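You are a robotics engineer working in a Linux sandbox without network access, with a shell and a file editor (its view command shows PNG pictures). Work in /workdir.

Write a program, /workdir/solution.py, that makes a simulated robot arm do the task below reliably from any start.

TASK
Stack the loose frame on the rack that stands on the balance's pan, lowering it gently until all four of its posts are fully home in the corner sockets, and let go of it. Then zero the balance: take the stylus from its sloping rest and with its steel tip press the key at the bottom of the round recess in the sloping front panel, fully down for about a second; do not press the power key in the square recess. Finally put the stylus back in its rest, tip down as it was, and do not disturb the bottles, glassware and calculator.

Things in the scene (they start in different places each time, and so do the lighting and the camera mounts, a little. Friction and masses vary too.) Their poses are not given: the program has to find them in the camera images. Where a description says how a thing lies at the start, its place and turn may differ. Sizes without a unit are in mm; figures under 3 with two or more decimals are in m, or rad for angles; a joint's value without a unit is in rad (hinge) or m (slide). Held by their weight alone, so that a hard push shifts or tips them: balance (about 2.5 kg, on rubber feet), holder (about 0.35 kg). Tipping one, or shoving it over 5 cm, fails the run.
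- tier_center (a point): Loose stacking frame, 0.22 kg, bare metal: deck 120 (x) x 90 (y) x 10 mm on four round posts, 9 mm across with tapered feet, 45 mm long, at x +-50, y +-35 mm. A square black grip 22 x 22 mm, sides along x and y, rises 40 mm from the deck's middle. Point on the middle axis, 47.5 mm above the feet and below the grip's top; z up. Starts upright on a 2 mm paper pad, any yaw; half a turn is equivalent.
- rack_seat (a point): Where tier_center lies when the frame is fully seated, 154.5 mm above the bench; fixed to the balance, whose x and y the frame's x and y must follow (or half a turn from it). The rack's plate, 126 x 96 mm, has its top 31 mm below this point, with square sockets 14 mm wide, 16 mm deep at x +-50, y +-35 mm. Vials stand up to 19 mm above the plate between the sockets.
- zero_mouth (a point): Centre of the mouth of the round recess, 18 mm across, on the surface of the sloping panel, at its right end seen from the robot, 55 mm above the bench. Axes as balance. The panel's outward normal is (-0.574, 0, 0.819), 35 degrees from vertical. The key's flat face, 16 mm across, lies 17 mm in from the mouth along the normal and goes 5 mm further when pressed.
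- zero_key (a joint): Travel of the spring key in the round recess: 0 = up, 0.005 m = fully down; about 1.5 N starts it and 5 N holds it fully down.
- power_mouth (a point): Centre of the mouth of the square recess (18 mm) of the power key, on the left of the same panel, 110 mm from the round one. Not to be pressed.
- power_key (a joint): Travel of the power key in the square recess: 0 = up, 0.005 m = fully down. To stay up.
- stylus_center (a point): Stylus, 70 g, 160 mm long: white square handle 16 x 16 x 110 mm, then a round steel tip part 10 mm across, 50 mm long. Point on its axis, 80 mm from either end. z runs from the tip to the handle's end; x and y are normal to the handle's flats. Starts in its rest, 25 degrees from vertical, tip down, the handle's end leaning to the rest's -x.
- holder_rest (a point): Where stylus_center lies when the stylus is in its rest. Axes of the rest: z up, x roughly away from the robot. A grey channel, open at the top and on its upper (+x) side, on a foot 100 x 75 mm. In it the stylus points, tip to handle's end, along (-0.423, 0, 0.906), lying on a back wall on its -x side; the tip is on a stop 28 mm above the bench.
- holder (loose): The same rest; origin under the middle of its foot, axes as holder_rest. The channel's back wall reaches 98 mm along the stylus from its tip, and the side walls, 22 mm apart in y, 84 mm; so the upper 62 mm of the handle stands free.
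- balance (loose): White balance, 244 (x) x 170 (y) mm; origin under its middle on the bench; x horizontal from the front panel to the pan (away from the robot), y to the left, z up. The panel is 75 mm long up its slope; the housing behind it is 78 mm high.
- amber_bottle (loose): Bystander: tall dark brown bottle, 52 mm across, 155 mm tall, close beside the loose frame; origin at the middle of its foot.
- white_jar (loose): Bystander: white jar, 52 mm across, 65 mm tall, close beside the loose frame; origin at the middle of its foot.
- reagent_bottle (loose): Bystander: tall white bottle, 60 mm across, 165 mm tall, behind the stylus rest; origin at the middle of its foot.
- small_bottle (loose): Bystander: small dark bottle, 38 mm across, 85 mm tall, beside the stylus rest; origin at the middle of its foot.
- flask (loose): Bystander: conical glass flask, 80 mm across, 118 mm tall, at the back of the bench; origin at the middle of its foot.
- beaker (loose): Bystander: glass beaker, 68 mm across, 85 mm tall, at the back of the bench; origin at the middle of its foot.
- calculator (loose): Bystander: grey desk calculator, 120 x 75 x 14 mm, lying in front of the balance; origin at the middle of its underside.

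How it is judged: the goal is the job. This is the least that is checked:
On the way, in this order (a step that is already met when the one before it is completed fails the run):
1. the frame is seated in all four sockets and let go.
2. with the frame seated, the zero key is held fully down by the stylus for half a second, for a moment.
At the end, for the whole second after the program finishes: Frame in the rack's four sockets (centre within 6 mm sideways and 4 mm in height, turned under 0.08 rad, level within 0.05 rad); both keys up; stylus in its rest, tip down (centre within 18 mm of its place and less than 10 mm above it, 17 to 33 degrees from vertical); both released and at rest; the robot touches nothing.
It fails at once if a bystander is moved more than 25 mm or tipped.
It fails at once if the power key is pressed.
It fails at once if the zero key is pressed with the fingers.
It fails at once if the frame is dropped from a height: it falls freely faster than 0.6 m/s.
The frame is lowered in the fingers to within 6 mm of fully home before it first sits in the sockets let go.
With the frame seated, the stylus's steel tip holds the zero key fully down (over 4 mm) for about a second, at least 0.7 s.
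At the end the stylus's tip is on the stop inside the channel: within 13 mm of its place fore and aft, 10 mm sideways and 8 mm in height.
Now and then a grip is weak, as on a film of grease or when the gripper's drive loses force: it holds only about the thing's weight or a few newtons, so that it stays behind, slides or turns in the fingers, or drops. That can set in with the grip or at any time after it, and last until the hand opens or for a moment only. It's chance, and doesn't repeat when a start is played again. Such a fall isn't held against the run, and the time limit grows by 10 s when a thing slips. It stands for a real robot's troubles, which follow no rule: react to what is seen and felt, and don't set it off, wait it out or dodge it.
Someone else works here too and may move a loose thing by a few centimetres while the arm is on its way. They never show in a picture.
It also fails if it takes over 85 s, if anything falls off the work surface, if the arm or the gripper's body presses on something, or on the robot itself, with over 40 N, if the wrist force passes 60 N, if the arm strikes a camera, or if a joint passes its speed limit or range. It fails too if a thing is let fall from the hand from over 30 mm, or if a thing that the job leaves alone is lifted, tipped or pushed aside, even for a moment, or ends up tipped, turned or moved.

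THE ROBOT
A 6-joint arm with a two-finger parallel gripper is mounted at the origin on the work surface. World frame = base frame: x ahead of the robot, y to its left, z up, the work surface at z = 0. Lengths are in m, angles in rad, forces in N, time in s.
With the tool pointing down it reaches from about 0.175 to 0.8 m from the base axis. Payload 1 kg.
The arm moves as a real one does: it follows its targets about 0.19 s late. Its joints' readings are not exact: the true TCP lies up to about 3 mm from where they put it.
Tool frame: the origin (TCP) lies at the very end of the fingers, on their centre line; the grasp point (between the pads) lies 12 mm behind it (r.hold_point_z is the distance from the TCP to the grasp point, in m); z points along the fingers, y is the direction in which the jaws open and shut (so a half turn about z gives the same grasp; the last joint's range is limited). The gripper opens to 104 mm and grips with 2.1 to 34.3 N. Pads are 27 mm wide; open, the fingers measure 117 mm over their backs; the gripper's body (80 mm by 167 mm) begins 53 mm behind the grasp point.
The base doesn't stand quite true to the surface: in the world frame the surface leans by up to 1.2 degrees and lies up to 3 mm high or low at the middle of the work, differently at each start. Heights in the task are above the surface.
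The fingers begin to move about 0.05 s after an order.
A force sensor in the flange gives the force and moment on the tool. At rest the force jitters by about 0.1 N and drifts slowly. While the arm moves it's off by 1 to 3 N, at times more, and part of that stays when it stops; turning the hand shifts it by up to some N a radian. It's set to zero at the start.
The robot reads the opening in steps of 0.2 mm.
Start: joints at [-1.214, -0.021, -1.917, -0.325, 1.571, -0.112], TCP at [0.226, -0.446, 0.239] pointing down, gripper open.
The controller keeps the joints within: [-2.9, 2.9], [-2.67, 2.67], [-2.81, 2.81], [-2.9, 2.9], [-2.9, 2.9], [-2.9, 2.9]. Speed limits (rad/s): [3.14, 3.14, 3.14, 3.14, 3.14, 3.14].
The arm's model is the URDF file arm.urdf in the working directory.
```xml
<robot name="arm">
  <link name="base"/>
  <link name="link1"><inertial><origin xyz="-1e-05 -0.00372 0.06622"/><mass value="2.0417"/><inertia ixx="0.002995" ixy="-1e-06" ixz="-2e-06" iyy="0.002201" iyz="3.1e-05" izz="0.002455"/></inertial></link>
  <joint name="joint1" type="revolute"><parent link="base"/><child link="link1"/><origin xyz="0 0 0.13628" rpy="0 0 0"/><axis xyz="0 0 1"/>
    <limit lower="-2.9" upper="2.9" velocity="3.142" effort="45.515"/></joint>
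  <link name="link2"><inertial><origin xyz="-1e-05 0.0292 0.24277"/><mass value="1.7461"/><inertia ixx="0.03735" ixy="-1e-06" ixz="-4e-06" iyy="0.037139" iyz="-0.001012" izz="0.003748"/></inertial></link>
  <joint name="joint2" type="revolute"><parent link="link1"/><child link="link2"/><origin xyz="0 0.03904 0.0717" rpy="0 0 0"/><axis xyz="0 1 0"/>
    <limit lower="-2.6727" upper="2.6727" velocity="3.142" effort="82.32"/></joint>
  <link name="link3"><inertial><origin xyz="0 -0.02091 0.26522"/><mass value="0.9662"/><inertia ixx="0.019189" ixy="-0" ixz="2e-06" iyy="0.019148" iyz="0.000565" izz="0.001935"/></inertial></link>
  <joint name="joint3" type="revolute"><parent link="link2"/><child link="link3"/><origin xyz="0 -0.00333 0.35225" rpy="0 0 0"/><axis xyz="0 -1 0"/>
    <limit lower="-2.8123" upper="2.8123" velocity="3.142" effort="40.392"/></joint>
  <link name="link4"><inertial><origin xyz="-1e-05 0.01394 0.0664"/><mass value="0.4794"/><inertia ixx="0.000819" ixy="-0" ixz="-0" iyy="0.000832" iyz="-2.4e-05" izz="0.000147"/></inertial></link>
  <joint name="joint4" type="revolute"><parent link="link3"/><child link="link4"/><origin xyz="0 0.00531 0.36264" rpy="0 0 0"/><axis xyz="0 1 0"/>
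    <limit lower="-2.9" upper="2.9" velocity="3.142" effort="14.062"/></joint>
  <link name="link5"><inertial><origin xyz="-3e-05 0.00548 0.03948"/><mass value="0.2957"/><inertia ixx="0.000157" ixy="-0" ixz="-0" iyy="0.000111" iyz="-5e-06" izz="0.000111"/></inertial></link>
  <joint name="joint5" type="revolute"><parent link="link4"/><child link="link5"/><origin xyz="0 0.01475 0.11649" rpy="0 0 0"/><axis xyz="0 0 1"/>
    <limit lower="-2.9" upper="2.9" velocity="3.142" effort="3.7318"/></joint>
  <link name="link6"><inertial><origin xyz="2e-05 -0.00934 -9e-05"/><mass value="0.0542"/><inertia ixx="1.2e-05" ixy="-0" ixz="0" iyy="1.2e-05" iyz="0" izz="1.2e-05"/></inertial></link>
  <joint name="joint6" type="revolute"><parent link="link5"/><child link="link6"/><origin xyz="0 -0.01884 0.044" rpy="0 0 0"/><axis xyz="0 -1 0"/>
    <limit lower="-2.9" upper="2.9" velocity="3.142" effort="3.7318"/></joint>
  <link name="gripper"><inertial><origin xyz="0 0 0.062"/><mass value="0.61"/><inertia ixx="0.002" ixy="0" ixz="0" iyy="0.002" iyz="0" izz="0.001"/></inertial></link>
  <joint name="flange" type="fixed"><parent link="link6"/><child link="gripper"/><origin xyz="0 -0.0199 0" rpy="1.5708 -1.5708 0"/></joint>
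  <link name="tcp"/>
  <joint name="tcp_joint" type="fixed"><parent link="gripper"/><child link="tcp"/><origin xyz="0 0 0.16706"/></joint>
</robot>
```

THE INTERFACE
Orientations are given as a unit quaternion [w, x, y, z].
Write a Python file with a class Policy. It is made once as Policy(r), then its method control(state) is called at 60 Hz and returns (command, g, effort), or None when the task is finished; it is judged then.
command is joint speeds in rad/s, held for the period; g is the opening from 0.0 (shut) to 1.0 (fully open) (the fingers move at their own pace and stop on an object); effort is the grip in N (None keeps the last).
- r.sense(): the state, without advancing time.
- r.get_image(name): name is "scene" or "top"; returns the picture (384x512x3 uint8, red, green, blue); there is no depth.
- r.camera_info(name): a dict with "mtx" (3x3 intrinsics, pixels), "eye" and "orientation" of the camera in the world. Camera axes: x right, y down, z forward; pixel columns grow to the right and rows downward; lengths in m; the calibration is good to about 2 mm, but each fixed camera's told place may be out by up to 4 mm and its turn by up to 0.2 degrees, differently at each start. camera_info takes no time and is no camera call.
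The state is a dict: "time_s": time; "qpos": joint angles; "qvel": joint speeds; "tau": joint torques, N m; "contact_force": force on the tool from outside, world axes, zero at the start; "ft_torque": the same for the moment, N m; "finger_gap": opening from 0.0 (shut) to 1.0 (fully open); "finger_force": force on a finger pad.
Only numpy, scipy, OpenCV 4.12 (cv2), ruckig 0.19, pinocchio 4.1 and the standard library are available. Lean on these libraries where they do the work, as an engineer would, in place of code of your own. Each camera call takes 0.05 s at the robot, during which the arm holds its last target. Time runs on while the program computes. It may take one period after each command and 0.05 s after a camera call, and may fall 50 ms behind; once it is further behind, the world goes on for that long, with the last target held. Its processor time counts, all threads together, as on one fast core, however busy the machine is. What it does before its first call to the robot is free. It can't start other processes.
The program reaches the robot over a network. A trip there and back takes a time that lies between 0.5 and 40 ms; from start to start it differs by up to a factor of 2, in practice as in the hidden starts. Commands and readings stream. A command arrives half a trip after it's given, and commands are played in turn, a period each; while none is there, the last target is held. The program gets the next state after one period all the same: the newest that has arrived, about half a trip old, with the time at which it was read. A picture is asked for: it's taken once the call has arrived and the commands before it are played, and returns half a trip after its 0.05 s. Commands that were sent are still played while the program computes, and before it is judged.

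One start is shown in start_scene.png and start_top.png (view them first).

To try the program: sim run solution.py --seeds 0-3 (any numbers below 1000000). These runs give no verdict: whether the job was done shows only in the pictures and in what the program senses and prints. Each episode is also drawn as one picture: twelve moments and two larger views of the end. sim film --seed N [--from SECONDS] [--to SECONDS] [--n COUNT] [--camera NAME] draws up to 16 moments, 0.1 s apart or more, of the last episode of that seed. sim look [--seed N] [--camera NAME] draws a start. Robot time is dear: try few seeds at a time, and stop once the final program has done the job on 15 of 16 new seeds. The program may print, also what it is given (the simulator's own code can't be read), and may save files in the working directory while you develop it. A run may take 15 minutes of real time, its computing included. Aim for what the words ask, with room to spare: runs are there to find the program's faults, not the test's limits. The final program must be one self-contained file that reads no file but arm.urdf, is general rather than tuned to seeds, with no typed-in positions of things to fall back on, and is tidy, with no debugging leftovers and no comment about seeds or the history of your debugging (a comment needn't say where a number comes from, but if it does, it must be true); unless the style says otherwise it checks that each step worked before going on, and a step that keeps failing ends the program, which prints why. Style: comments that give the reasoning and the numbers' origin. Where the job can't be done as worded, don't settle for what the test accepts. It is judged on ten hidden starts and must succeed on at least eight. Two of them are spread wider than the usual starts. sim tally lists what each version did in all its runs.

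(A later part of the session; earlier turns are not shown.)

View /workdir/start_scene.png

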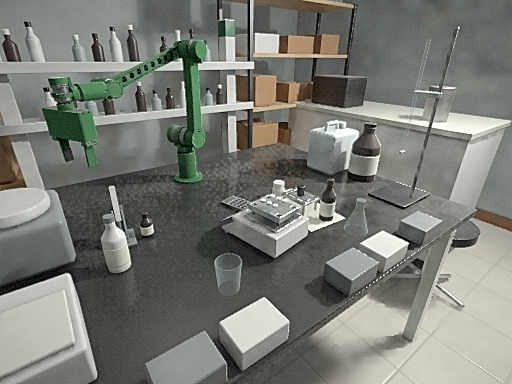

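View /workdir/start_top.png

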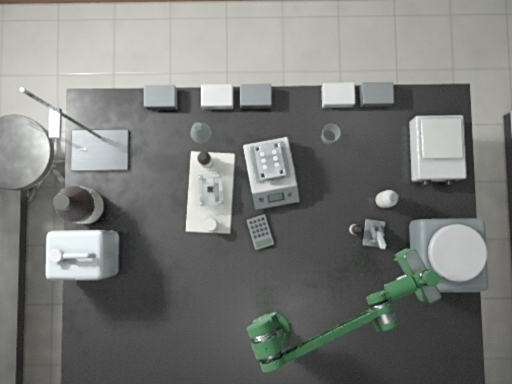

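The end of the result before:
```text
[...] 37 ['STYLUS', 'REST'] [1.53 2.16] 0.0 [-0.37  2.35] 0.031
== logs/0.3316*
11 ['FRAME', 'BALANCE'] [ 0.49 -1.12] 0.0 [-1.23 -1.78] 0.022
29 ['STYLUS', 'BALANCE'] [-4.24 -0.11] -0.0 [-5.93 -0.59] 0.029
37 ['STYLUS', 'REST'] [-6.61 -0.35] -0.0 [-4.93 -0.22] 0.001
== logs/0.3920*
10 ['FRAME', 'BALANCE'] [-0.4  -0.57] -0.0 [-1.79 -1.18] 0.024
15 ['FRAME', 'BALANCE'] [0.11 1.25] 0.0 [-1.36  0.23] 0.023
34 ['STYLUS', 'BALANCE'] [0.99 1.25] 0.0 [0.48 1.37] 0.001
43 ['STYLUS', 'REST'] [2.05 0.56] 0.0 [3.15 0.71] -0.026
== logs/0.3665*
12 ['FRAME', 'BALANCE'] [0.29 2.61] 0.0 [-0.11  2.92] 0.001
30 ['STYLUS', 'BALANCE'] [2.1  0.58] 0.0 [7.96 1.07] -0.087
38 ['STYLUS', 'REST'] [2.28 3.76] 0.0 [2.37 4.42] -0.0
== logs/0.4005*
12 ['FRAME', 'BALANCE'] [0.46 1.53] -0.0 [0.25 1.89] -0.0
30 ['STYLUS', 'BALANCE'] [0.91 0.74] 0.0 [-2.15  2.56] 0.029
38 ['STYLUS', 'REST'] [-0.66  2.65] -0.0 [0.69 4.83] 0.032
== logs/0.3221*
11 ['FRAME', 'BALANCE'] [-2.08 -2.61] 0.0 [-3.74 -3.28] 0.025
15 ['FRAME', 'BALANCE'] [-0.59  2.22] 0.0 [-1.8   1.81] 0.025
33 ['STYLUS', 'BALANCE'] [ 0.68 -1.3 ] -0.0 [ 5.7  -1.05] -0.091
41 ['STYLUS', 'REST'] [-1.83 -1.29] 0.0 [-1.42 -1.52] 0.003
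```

```bash
cd /workdir && cat p4_vision.py && cat t10.py
```

```bash
cd /workdir && cat p6_task.py
```

```bash
cd /workdir && cat p1_geom.py p5_arm.py
```

```bash
cd /workdir && cat p2_shape.py p3_models.py; cat devtail.py mkinj.py
```

```text

# ---------------------------------------------------------------- vision

class Camera:
    """A fixed camera whose told pose is corrected from sightings of the hand."""
    # Spread of the told pose (up to 4 mm and 0.2 degrees), with the arm's own errors on top.
    DOUBT = np.array([3 * MM] * 3 + [0.0025] * 3)

    def __init__(self, info):
        self.K = np.array(info["mtx"])
        self.told = pose(info["eye"])
        self.told[:3, :3] = Rotation.from_quat(np.roll(info["orientation"], -1)).as_matrix()
        self.T = self.told
        self.sightings = []

    @property
    def eye(self):
        return self.T[:3, 3]

    def project(self, points, T=None):
        T = self.T if T is None else T
        p = (points - T[:3, 3]) @ (T[:3, :3] @ self.K.T)
        return p[..., :2] / p[..., 2:]

    def learn(self, point, pixel):
        """The newest sighting counts most: it was made where the work is."""
        self.sightings.append((point, pixel))
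        points, pixels = (np.array(column) for column in zip(*self.sightings))
        weights = np.r_[np.full(2 * len(points) - 2, 3.0), 8, 8]
        x, _ = solve(lambda x: (self.project(points, nudge(self.told, x)) - pixels).ravel(),
                     weights, np.zeros(6), self.DOUBT, 1.5 if len(points) > 2 else 10)
        self.T = nudge(self.told, x)


class Picture:
    """A grey image (the cameras blur colour), with the arm's parts that stood in the way."""

    def __init__(self, camera, rgb, blockers):
        self.camera, self.blockers = camera, blockers
        self.grey = cv2.cvtColor(rgb.astype(np.float32), cv2.COLOR_RGB2GRAY)

    def slopes(self, knee, background=None):
        """The image's gradient, levelling off at `knee` grey levels so that no glint outvotes the rest.

        Edges that the background picture has too are left out.
        """
        def gradient(grey):
            return np.dstack([cv2.Sobel(grey, cv2.CV_32F, k, 1 - k, ksize=1, scale=0.5) for k in (1, 0)])

        slope = gradient(self.grey)
        new = size = np.hypot(slope[..., 0], slope[..., 1]) + 1e-3
        if background is not None:
            change = slope - gradient(background.grey)
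            new = np.minimum(size, np.hypot(change[..., 0], change[..., 1]))
        return slope * (new / (new + knee) / size)[..., None]

    def cover(self, things):
        """1 where the (shape, pose) pairs lie in the image, with a pixel to spare, else 0."""
        mask = np.zeros_like(self.grey)
        for shape, T in things:
            for _, _, corners in shape.solids:
                pixels = self.camera.project(apply(T, corners)).round().astype(np.int32)
                cv2.fillConvexPoly(mask, cv2.convexHull(pixels), 1)
        return cv2.dilate(mask, np.ones((3, 3)))

    def free(self, blockers=()):
        return 1 - self.cover([*self.blockers, *blockers])

    def likeness(self, other, thing, blockers):
        """Correlation of the two pictures' fine detail over a thing; None if too little of it shows."""
        shown = self.cover([thing]) * cv2.erode(self.free(blockers) * other.free(), np.ones((3, 3))) > 0
        if shown.sum() < 150:
            return None
        # Ratios of blurs at two scales take out the arm's soft shadow.
        details = [np.tanh(12 * np.log((cv2.GaussianBlur(p.grey, (0, 0), 0.8) + 10)
                                       / (cv2.GaussianBlur(p.grey, (0, 0), 2) + 10))[shown]) for p in (self, other)]
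        return np.corrcoef(*details)[0, 1]


def sample(image, pixels, interpolation=cv2.INTER_CUBIC):
    return cv2.remap(image, pixels.astype(np.float32), None, interpolation, borderMode=cv2.BORDER_REPLICATE)


def edge_normals(project, rows, points, T):
    """Pixels of the edge points, unit normals pointing out of the part, and the tangents per mm."""
    pixels = project(points)
    along, out = (project(points + MM * rows[:, k:k + 3] @ T[:3, :3].T) - pixels for k in (3, 6))
    normals = unit(along)[:, ::-1] * [1, -1]
    return pixels, normals * np.where(np.sum(normals * out, 1) < 0, -1, 1)[:, None], along


def match_edges(picture, shape, T, reach, shift, blockers):
    """Look across each of the shape's edges, up to `reach` pixels, for a step in the image.

    Returns the edge points (shape's axes), the pixels found, the normals, each match's
    weight, and the weight it would have if it were perfectly clear.
    """
    rows, points = shape.outline(T, picture.camera.eye, [*picture.blockers, *blockers])
    if not len(rows):
        return np.zeros((0, 3)), np.zeros((0, 2)), np.zeros((0, 2)), np.zeros(0), np.zeros(0)
    pixels, normals, along = edge_normals(picture.camera.project, rows, points, T)
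    pixels += shift
    steps = np.arange(-reach - 1, reach + 1.01, 0.5)
    grid = pixels[:, None] + steps[:, None] * normals[:, None]
    profile = sum(sample(picture.grey, grid + k * unit(along)[:, None]) for k in (-0.7, 0, 0.7)) / 3
    fall = profile[:, :-2] - profile[:, 2:]
    tone = rows[:, 15:16]
    fall = np.where(tone == 0, abs(fall), tone * fall)
    before, mid, after = fall[:, :-2], fall[:, 1:-1], fall[:, 2:]
    peaks = np.where((mid > before) & (mid >= after), mid, 0).clip(0)
    pick = np.arange(len(rows)), np.argmax(peaks * np.exp(-0.5 * (steps[2:-2] / reach) ** 2), 1)
    curve = np.minimum(before[pick] - 2 * mid[pick] + after[pick], -1e-6)
    offset = steps[2:-2][pick[1]] + (0.25 * (before[pick] - after[pick]) / curve).clip(-0.25, 0.25)
    # An edge seen end-on covers few pixels, and a step under 8 grey levels may be noise.
    full = rows[:, 16] * (np.linalg.norm(along, axis=1) * Shape.SPACING / MM / 1.5).clip(0, 1)
    full *= np.all((pixels > 3) & (pixels < np.array(picture.grey.shape[::-1]) - 4), 1)
    clear = peaks[pick] ** 2 / (peaks[pick] ** 2 + 8.0 ** 2)
    return rows[:, :3], pixels + offset[:, None] * normals, normals, full * clear, full


def solve(residuals, weights, x, sigma, width):
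    """Gauss-Newton steps on pixel residuals, with a Cauchy loss and the prior x ~ N(0, sigma)."""
    r = residuals(x)
    J = np.stack([(residuals(x + 1e-5 * e) - r) / 1e-5 for e in np.eye(len(x))], 1) * sigma
    for _ in range(5):
        w = weights / (1 + (r / width) ** 2)
        step = -np.linalg.solve(J.T @ (J * w[:, None]) + np.eye(len(x)), J.T @ (w * r) + x / sigma)
        x, r = x + step * sigma, r + J @ step
    return x, r


def fit(pictures, parts, sigma, reaches=(3, 2, 1.5, 1), blockers=()):
    """Fit shapes to the pictures' edges. `parts` are (shape, function from parameters to pose).

    Each picture may also shift by a fraction of a pixel, for what is left of its camera's error.
    Returns the poses, and per part and picture the share of the visible edges that was found.
    """
    n = len(sigma)
    sigma = np.r_[sigma, np.full(2 * len(pictures), 0.4)]
    x = np.zeros(len(sigma))
    for reach in reaches:
        poses = [place(x) for _, place in parts]
        matches = {(i, k): match_edges(picture, shape, poses[i], reach, x[n:].reshape(-1, 2)[k],
                                       [*blockers, *((parts[j][0], poses[j]) for j in range(len(parts)) if j != i)])
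                   for i, (shape, _) in enumerate(parts) for k, picture in enumerate(pictures)}

        def residuals(x):
            moved, shifts = [place(x) for _, place in parts], x[n:].reshape(-1, 2)
            return np.concatenate([
                np.sum((pictures[k].camera.project(apply(moved[i], points)) + shifts[k] - found) * normals, 1)
                for (i, k), (points, found, normals, _, _) in matches.items()])

        weights, full = (np.concatenate([m[column] for m in matches.values()]) for column in (3, 4))
        x, r = solve(residuals, weights, x, sigma, 0.35 * reach)
    source = np.repeat(np.arange(len(matches)), [len(m[0]) for m in matches.values()])
    found, visible = (np.bincount(source, w, len(matches)) for w in (weights * (abs(r) < 0.7), full))
    return [place(x) for _, place in parts], (found / (visible + 3)).reshape(len(parts), -1)


def refine(pictures, things, **options):
    """Fit each (shape, pose, doubt); the doubt is in the pose's own axes: 3 shifts, 3 turns."""
    parts = [(shape, lambda x, T=T, i=i: nudge(T, x[6 * i:6 * i + 6])) for i, (shape, T, _) in enumerate(things)]
    return fit(pictures, parts, np.concatenate([doubt for _, _, doubt in things]), **options)


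def agreement(camera, slopes, shape, T, poses, blockers):
    """Roughly, how many pixels of the shape's outline a picture bears out, in each of many poses near T."""
    rows, points = shape.outline(T, camera.eye, blockers)
    if not len(rows):
        return np.zeros(len(poses))
    _, normals, along = edge_normals(camera.project, rows, points, T)
    pixels = camera.project(rows[:, :3] @ poses[:, :3, :3].transpose(0, 2, 1) + poses[:, None, :3, 3])
    gx, gy = cv2.split(sample(slopes, pixels))
    fall, askew = -gx * normals[:, 0] - gy * normals[:, 1], abs(gx * normals[:, 1] - gy * normals[:, 0])
    tone = rows[:, 15]
    # An edge of the wrong tone counts a little: glare can make the bench brighter than anything.
    votes = np.where(tone == 0, abs(fall), np.maximum(tone * fall, -0.3 * tone * fall)) - 0.7 * askew - 0.1
    return votes @ (rows[:, 16] * np.linalg.norm(along, axis=1) * Shape.SPACING / MM)


def translations(offsets):
    poses = np.tile(np.eye(4), (len(offsets), 1, 1))
    poses[:, :3, 3] = offsets
    return poses


def search(picture, shape, middle, span, turns, count=1, blockers=()):
    """The best (score, pose) pairs of a shape that is slid and turned on the level about `middle`.

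    The picture is redrawn in plan at the height of each edge point, which takes out the
    parallax; the score is the mean agreement of the picture's edges with the shape's.
    """
    cell, camera, layers, free = 3 * MM, picture.camera, {}, picture.free(blockers)
    nx, ny = (int(s / cell) for s in span)
    rim = int(np.linalg.norm(shape.rows[:, :3] @ middle[:2, :3].T, axis=1).max() / cell) + 2
    plan = np.stack(np.meshgrid(np.arange(-nx - rim, nx + rim + 1), np.arange(-ny - rim, ny + rim + 1),
                                indexing="ij"), -1) * cell + middle[:2, 3]

    def response(level, sector, signed):
        if level not in layers:
            pixels = camera.project(np.dstack([plan, np.full(plan.shape[:2], level * 0.01)]))
            gx, gy = (cv2.Sobel(sample(picture.grey, pixels), cv2.CV_32F, k, 1 - k, scale=1 / 8) for k in (0, 1))
            scale = sample(free, pixels, cv2.INTER_NEAREST) / (np.hypot(gx, gy) + 5)
            layers[level] = gx * scale, gy * scale
        if (level, sector, signed) not in layers:
            (gx, gy), c, s = layers[level], float(np.cos(sector * np.pi / 8)), float(np.sin(sector * np.pi / 8))
            across = -(gx * c + gy * s)
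            layers[level, sector, signed] = (across if signed else abs(across)) - 0.7 * abs(gy * c - gx * s)
        return layers[level, sector, signed]

    poses, scores = [], []
    for turn in turns:
        T = pose(middle[:3, 3], turn) @ shifted(middle, -middle[:3, 3])
        rows, points = shape.outline(T, camera.eye)

        def in_plan(p):
            scale = (points[:, 2:] - camera.eye[2]) / (p[:, 2:] - camera.eye[2])
            return (camera.eye + (p - camera.eye) * scale)[:, :2]

        _, normals, along = edge_normals(in_plan, rows, points, T)
        normals *= np.where(rows[:, 15:16] < 0, -1, 1)
        sectors = np.round(np.arctan2(normals[:, 1], normals[:, 0]) * 8 / np.pi).astype(int) % 16
        cells = np.round((points[:, :2] - middle[:2, 3]) / cell).astype(int) + rim
        weights = rows[:, 16] * (np.linalg.norm(along, axis=1) / MM).clip(0, 1)
        score = np.zeros((2 * nx + 1, 2 * ny + 1), np.float32)
        for (i, j), z, sector, tone, w in zip(cells, points[:, 2], sectors, rows[:, 15], weights / weights.sum()):
            window = response(round(z / 0.01), sector, tone != 0)[i:i + 2 * nx + 1, j:j + 2 * ny + 1]
            cv2.scaleAdd(window, w, score, score)
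        poses.append(T)
        scores.append(score)
    scores, best = np.array(scores), []
    for _ in range(count):
        k, i, j = np.unravel_index(scores.argmax(), scores.shape)
        best.append((float(scores[k, i, j]), shifted(poses[k], [(i - nx) * cell, (j - ny) * cell, 0])))
        scores[:, max(i - 7, 0):i + 8, max(j - 7, 0):j + 8] = -1
    return best


def find(picture, shape, middle, span, turns, bonus=lambda picture, T: 0, blockers=()):
    """The best (score, pose): a wide search, then a finer one about each of its best places."""
    places = search(picture, shape, middle, span, turns, 5 if max(span) > 0.1 else 2, blockers)
    finer = [search(picture, shape, T, (0.013, 0.013), np.arange(-2, 3) * 0.045, 1, blockers)[0] for _, T in places]
    return max(((score + bonus(picture, T), T) for score, T in finer), key=lambda pair: pair[0])


def dark_grip(picture, T):
    """Tells the frame from the calculator, whose outline and rows of keys look much the same."""
    spots = [(0, 0, 85)] + [(x, y, 55) for x in (-53, -35, 35, 53) for y in (0, 38, -38)]
    grey = sample(picture.grey, picture.camera.project(apply(T, np.array(spots) * MM))[None])[0]
    return 0.4 * float(np.clip(1 - grey[0] / np.median(grey[1:]), -0.5, 0.45))

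from lk import *
import solution as S
p=Policy(None)
for f in ['old/0.3808*','lC/0.3352*','lE/0.3352*','lF/0.3497*','lF/0.3352*','logs/0.3539*','logs/0.3463*','logs/0.3290*','logs/0.3316*','logs/0.3920*','logs/0.3665*','logs/0.4005*','logs/0.3221*']:
    L=pickle.load(open(glob.glob(f)[0],'rb'));p.first_look=pics(L,0),None,None;print('==',f)
    for ft in L['fits']:
        k=ft[0];l=L['looks'][k];p.pictures=pics(L,k);p.top=p.pictures[0];p.arm.update(l['st']);p.bench=l['bench']
        if len(ft[1])==2 and ft[1][0] in('STYLUS','FRAME'):
            sh=getattr(S,ft[1][0]);o=[]
            for fal in(False,True):
                p.held=h=inv(STYLUS_GRASP) if sh is STYLUS else l['held'];p.arm.faltered=fal
                p.measure(sh,'x',getattr(S,ft[1][1]),ft[2][1],[(FRAME,l['frame'])] if ft[1]==['STYLUS','BALANCE'] else []);e=inv(h)@p.held;o+=[e[[0,2],3]*1e3,round(e[0,2],3)]
            print('%.0f'%l['st']['time_s'],ft[1],*o)
```

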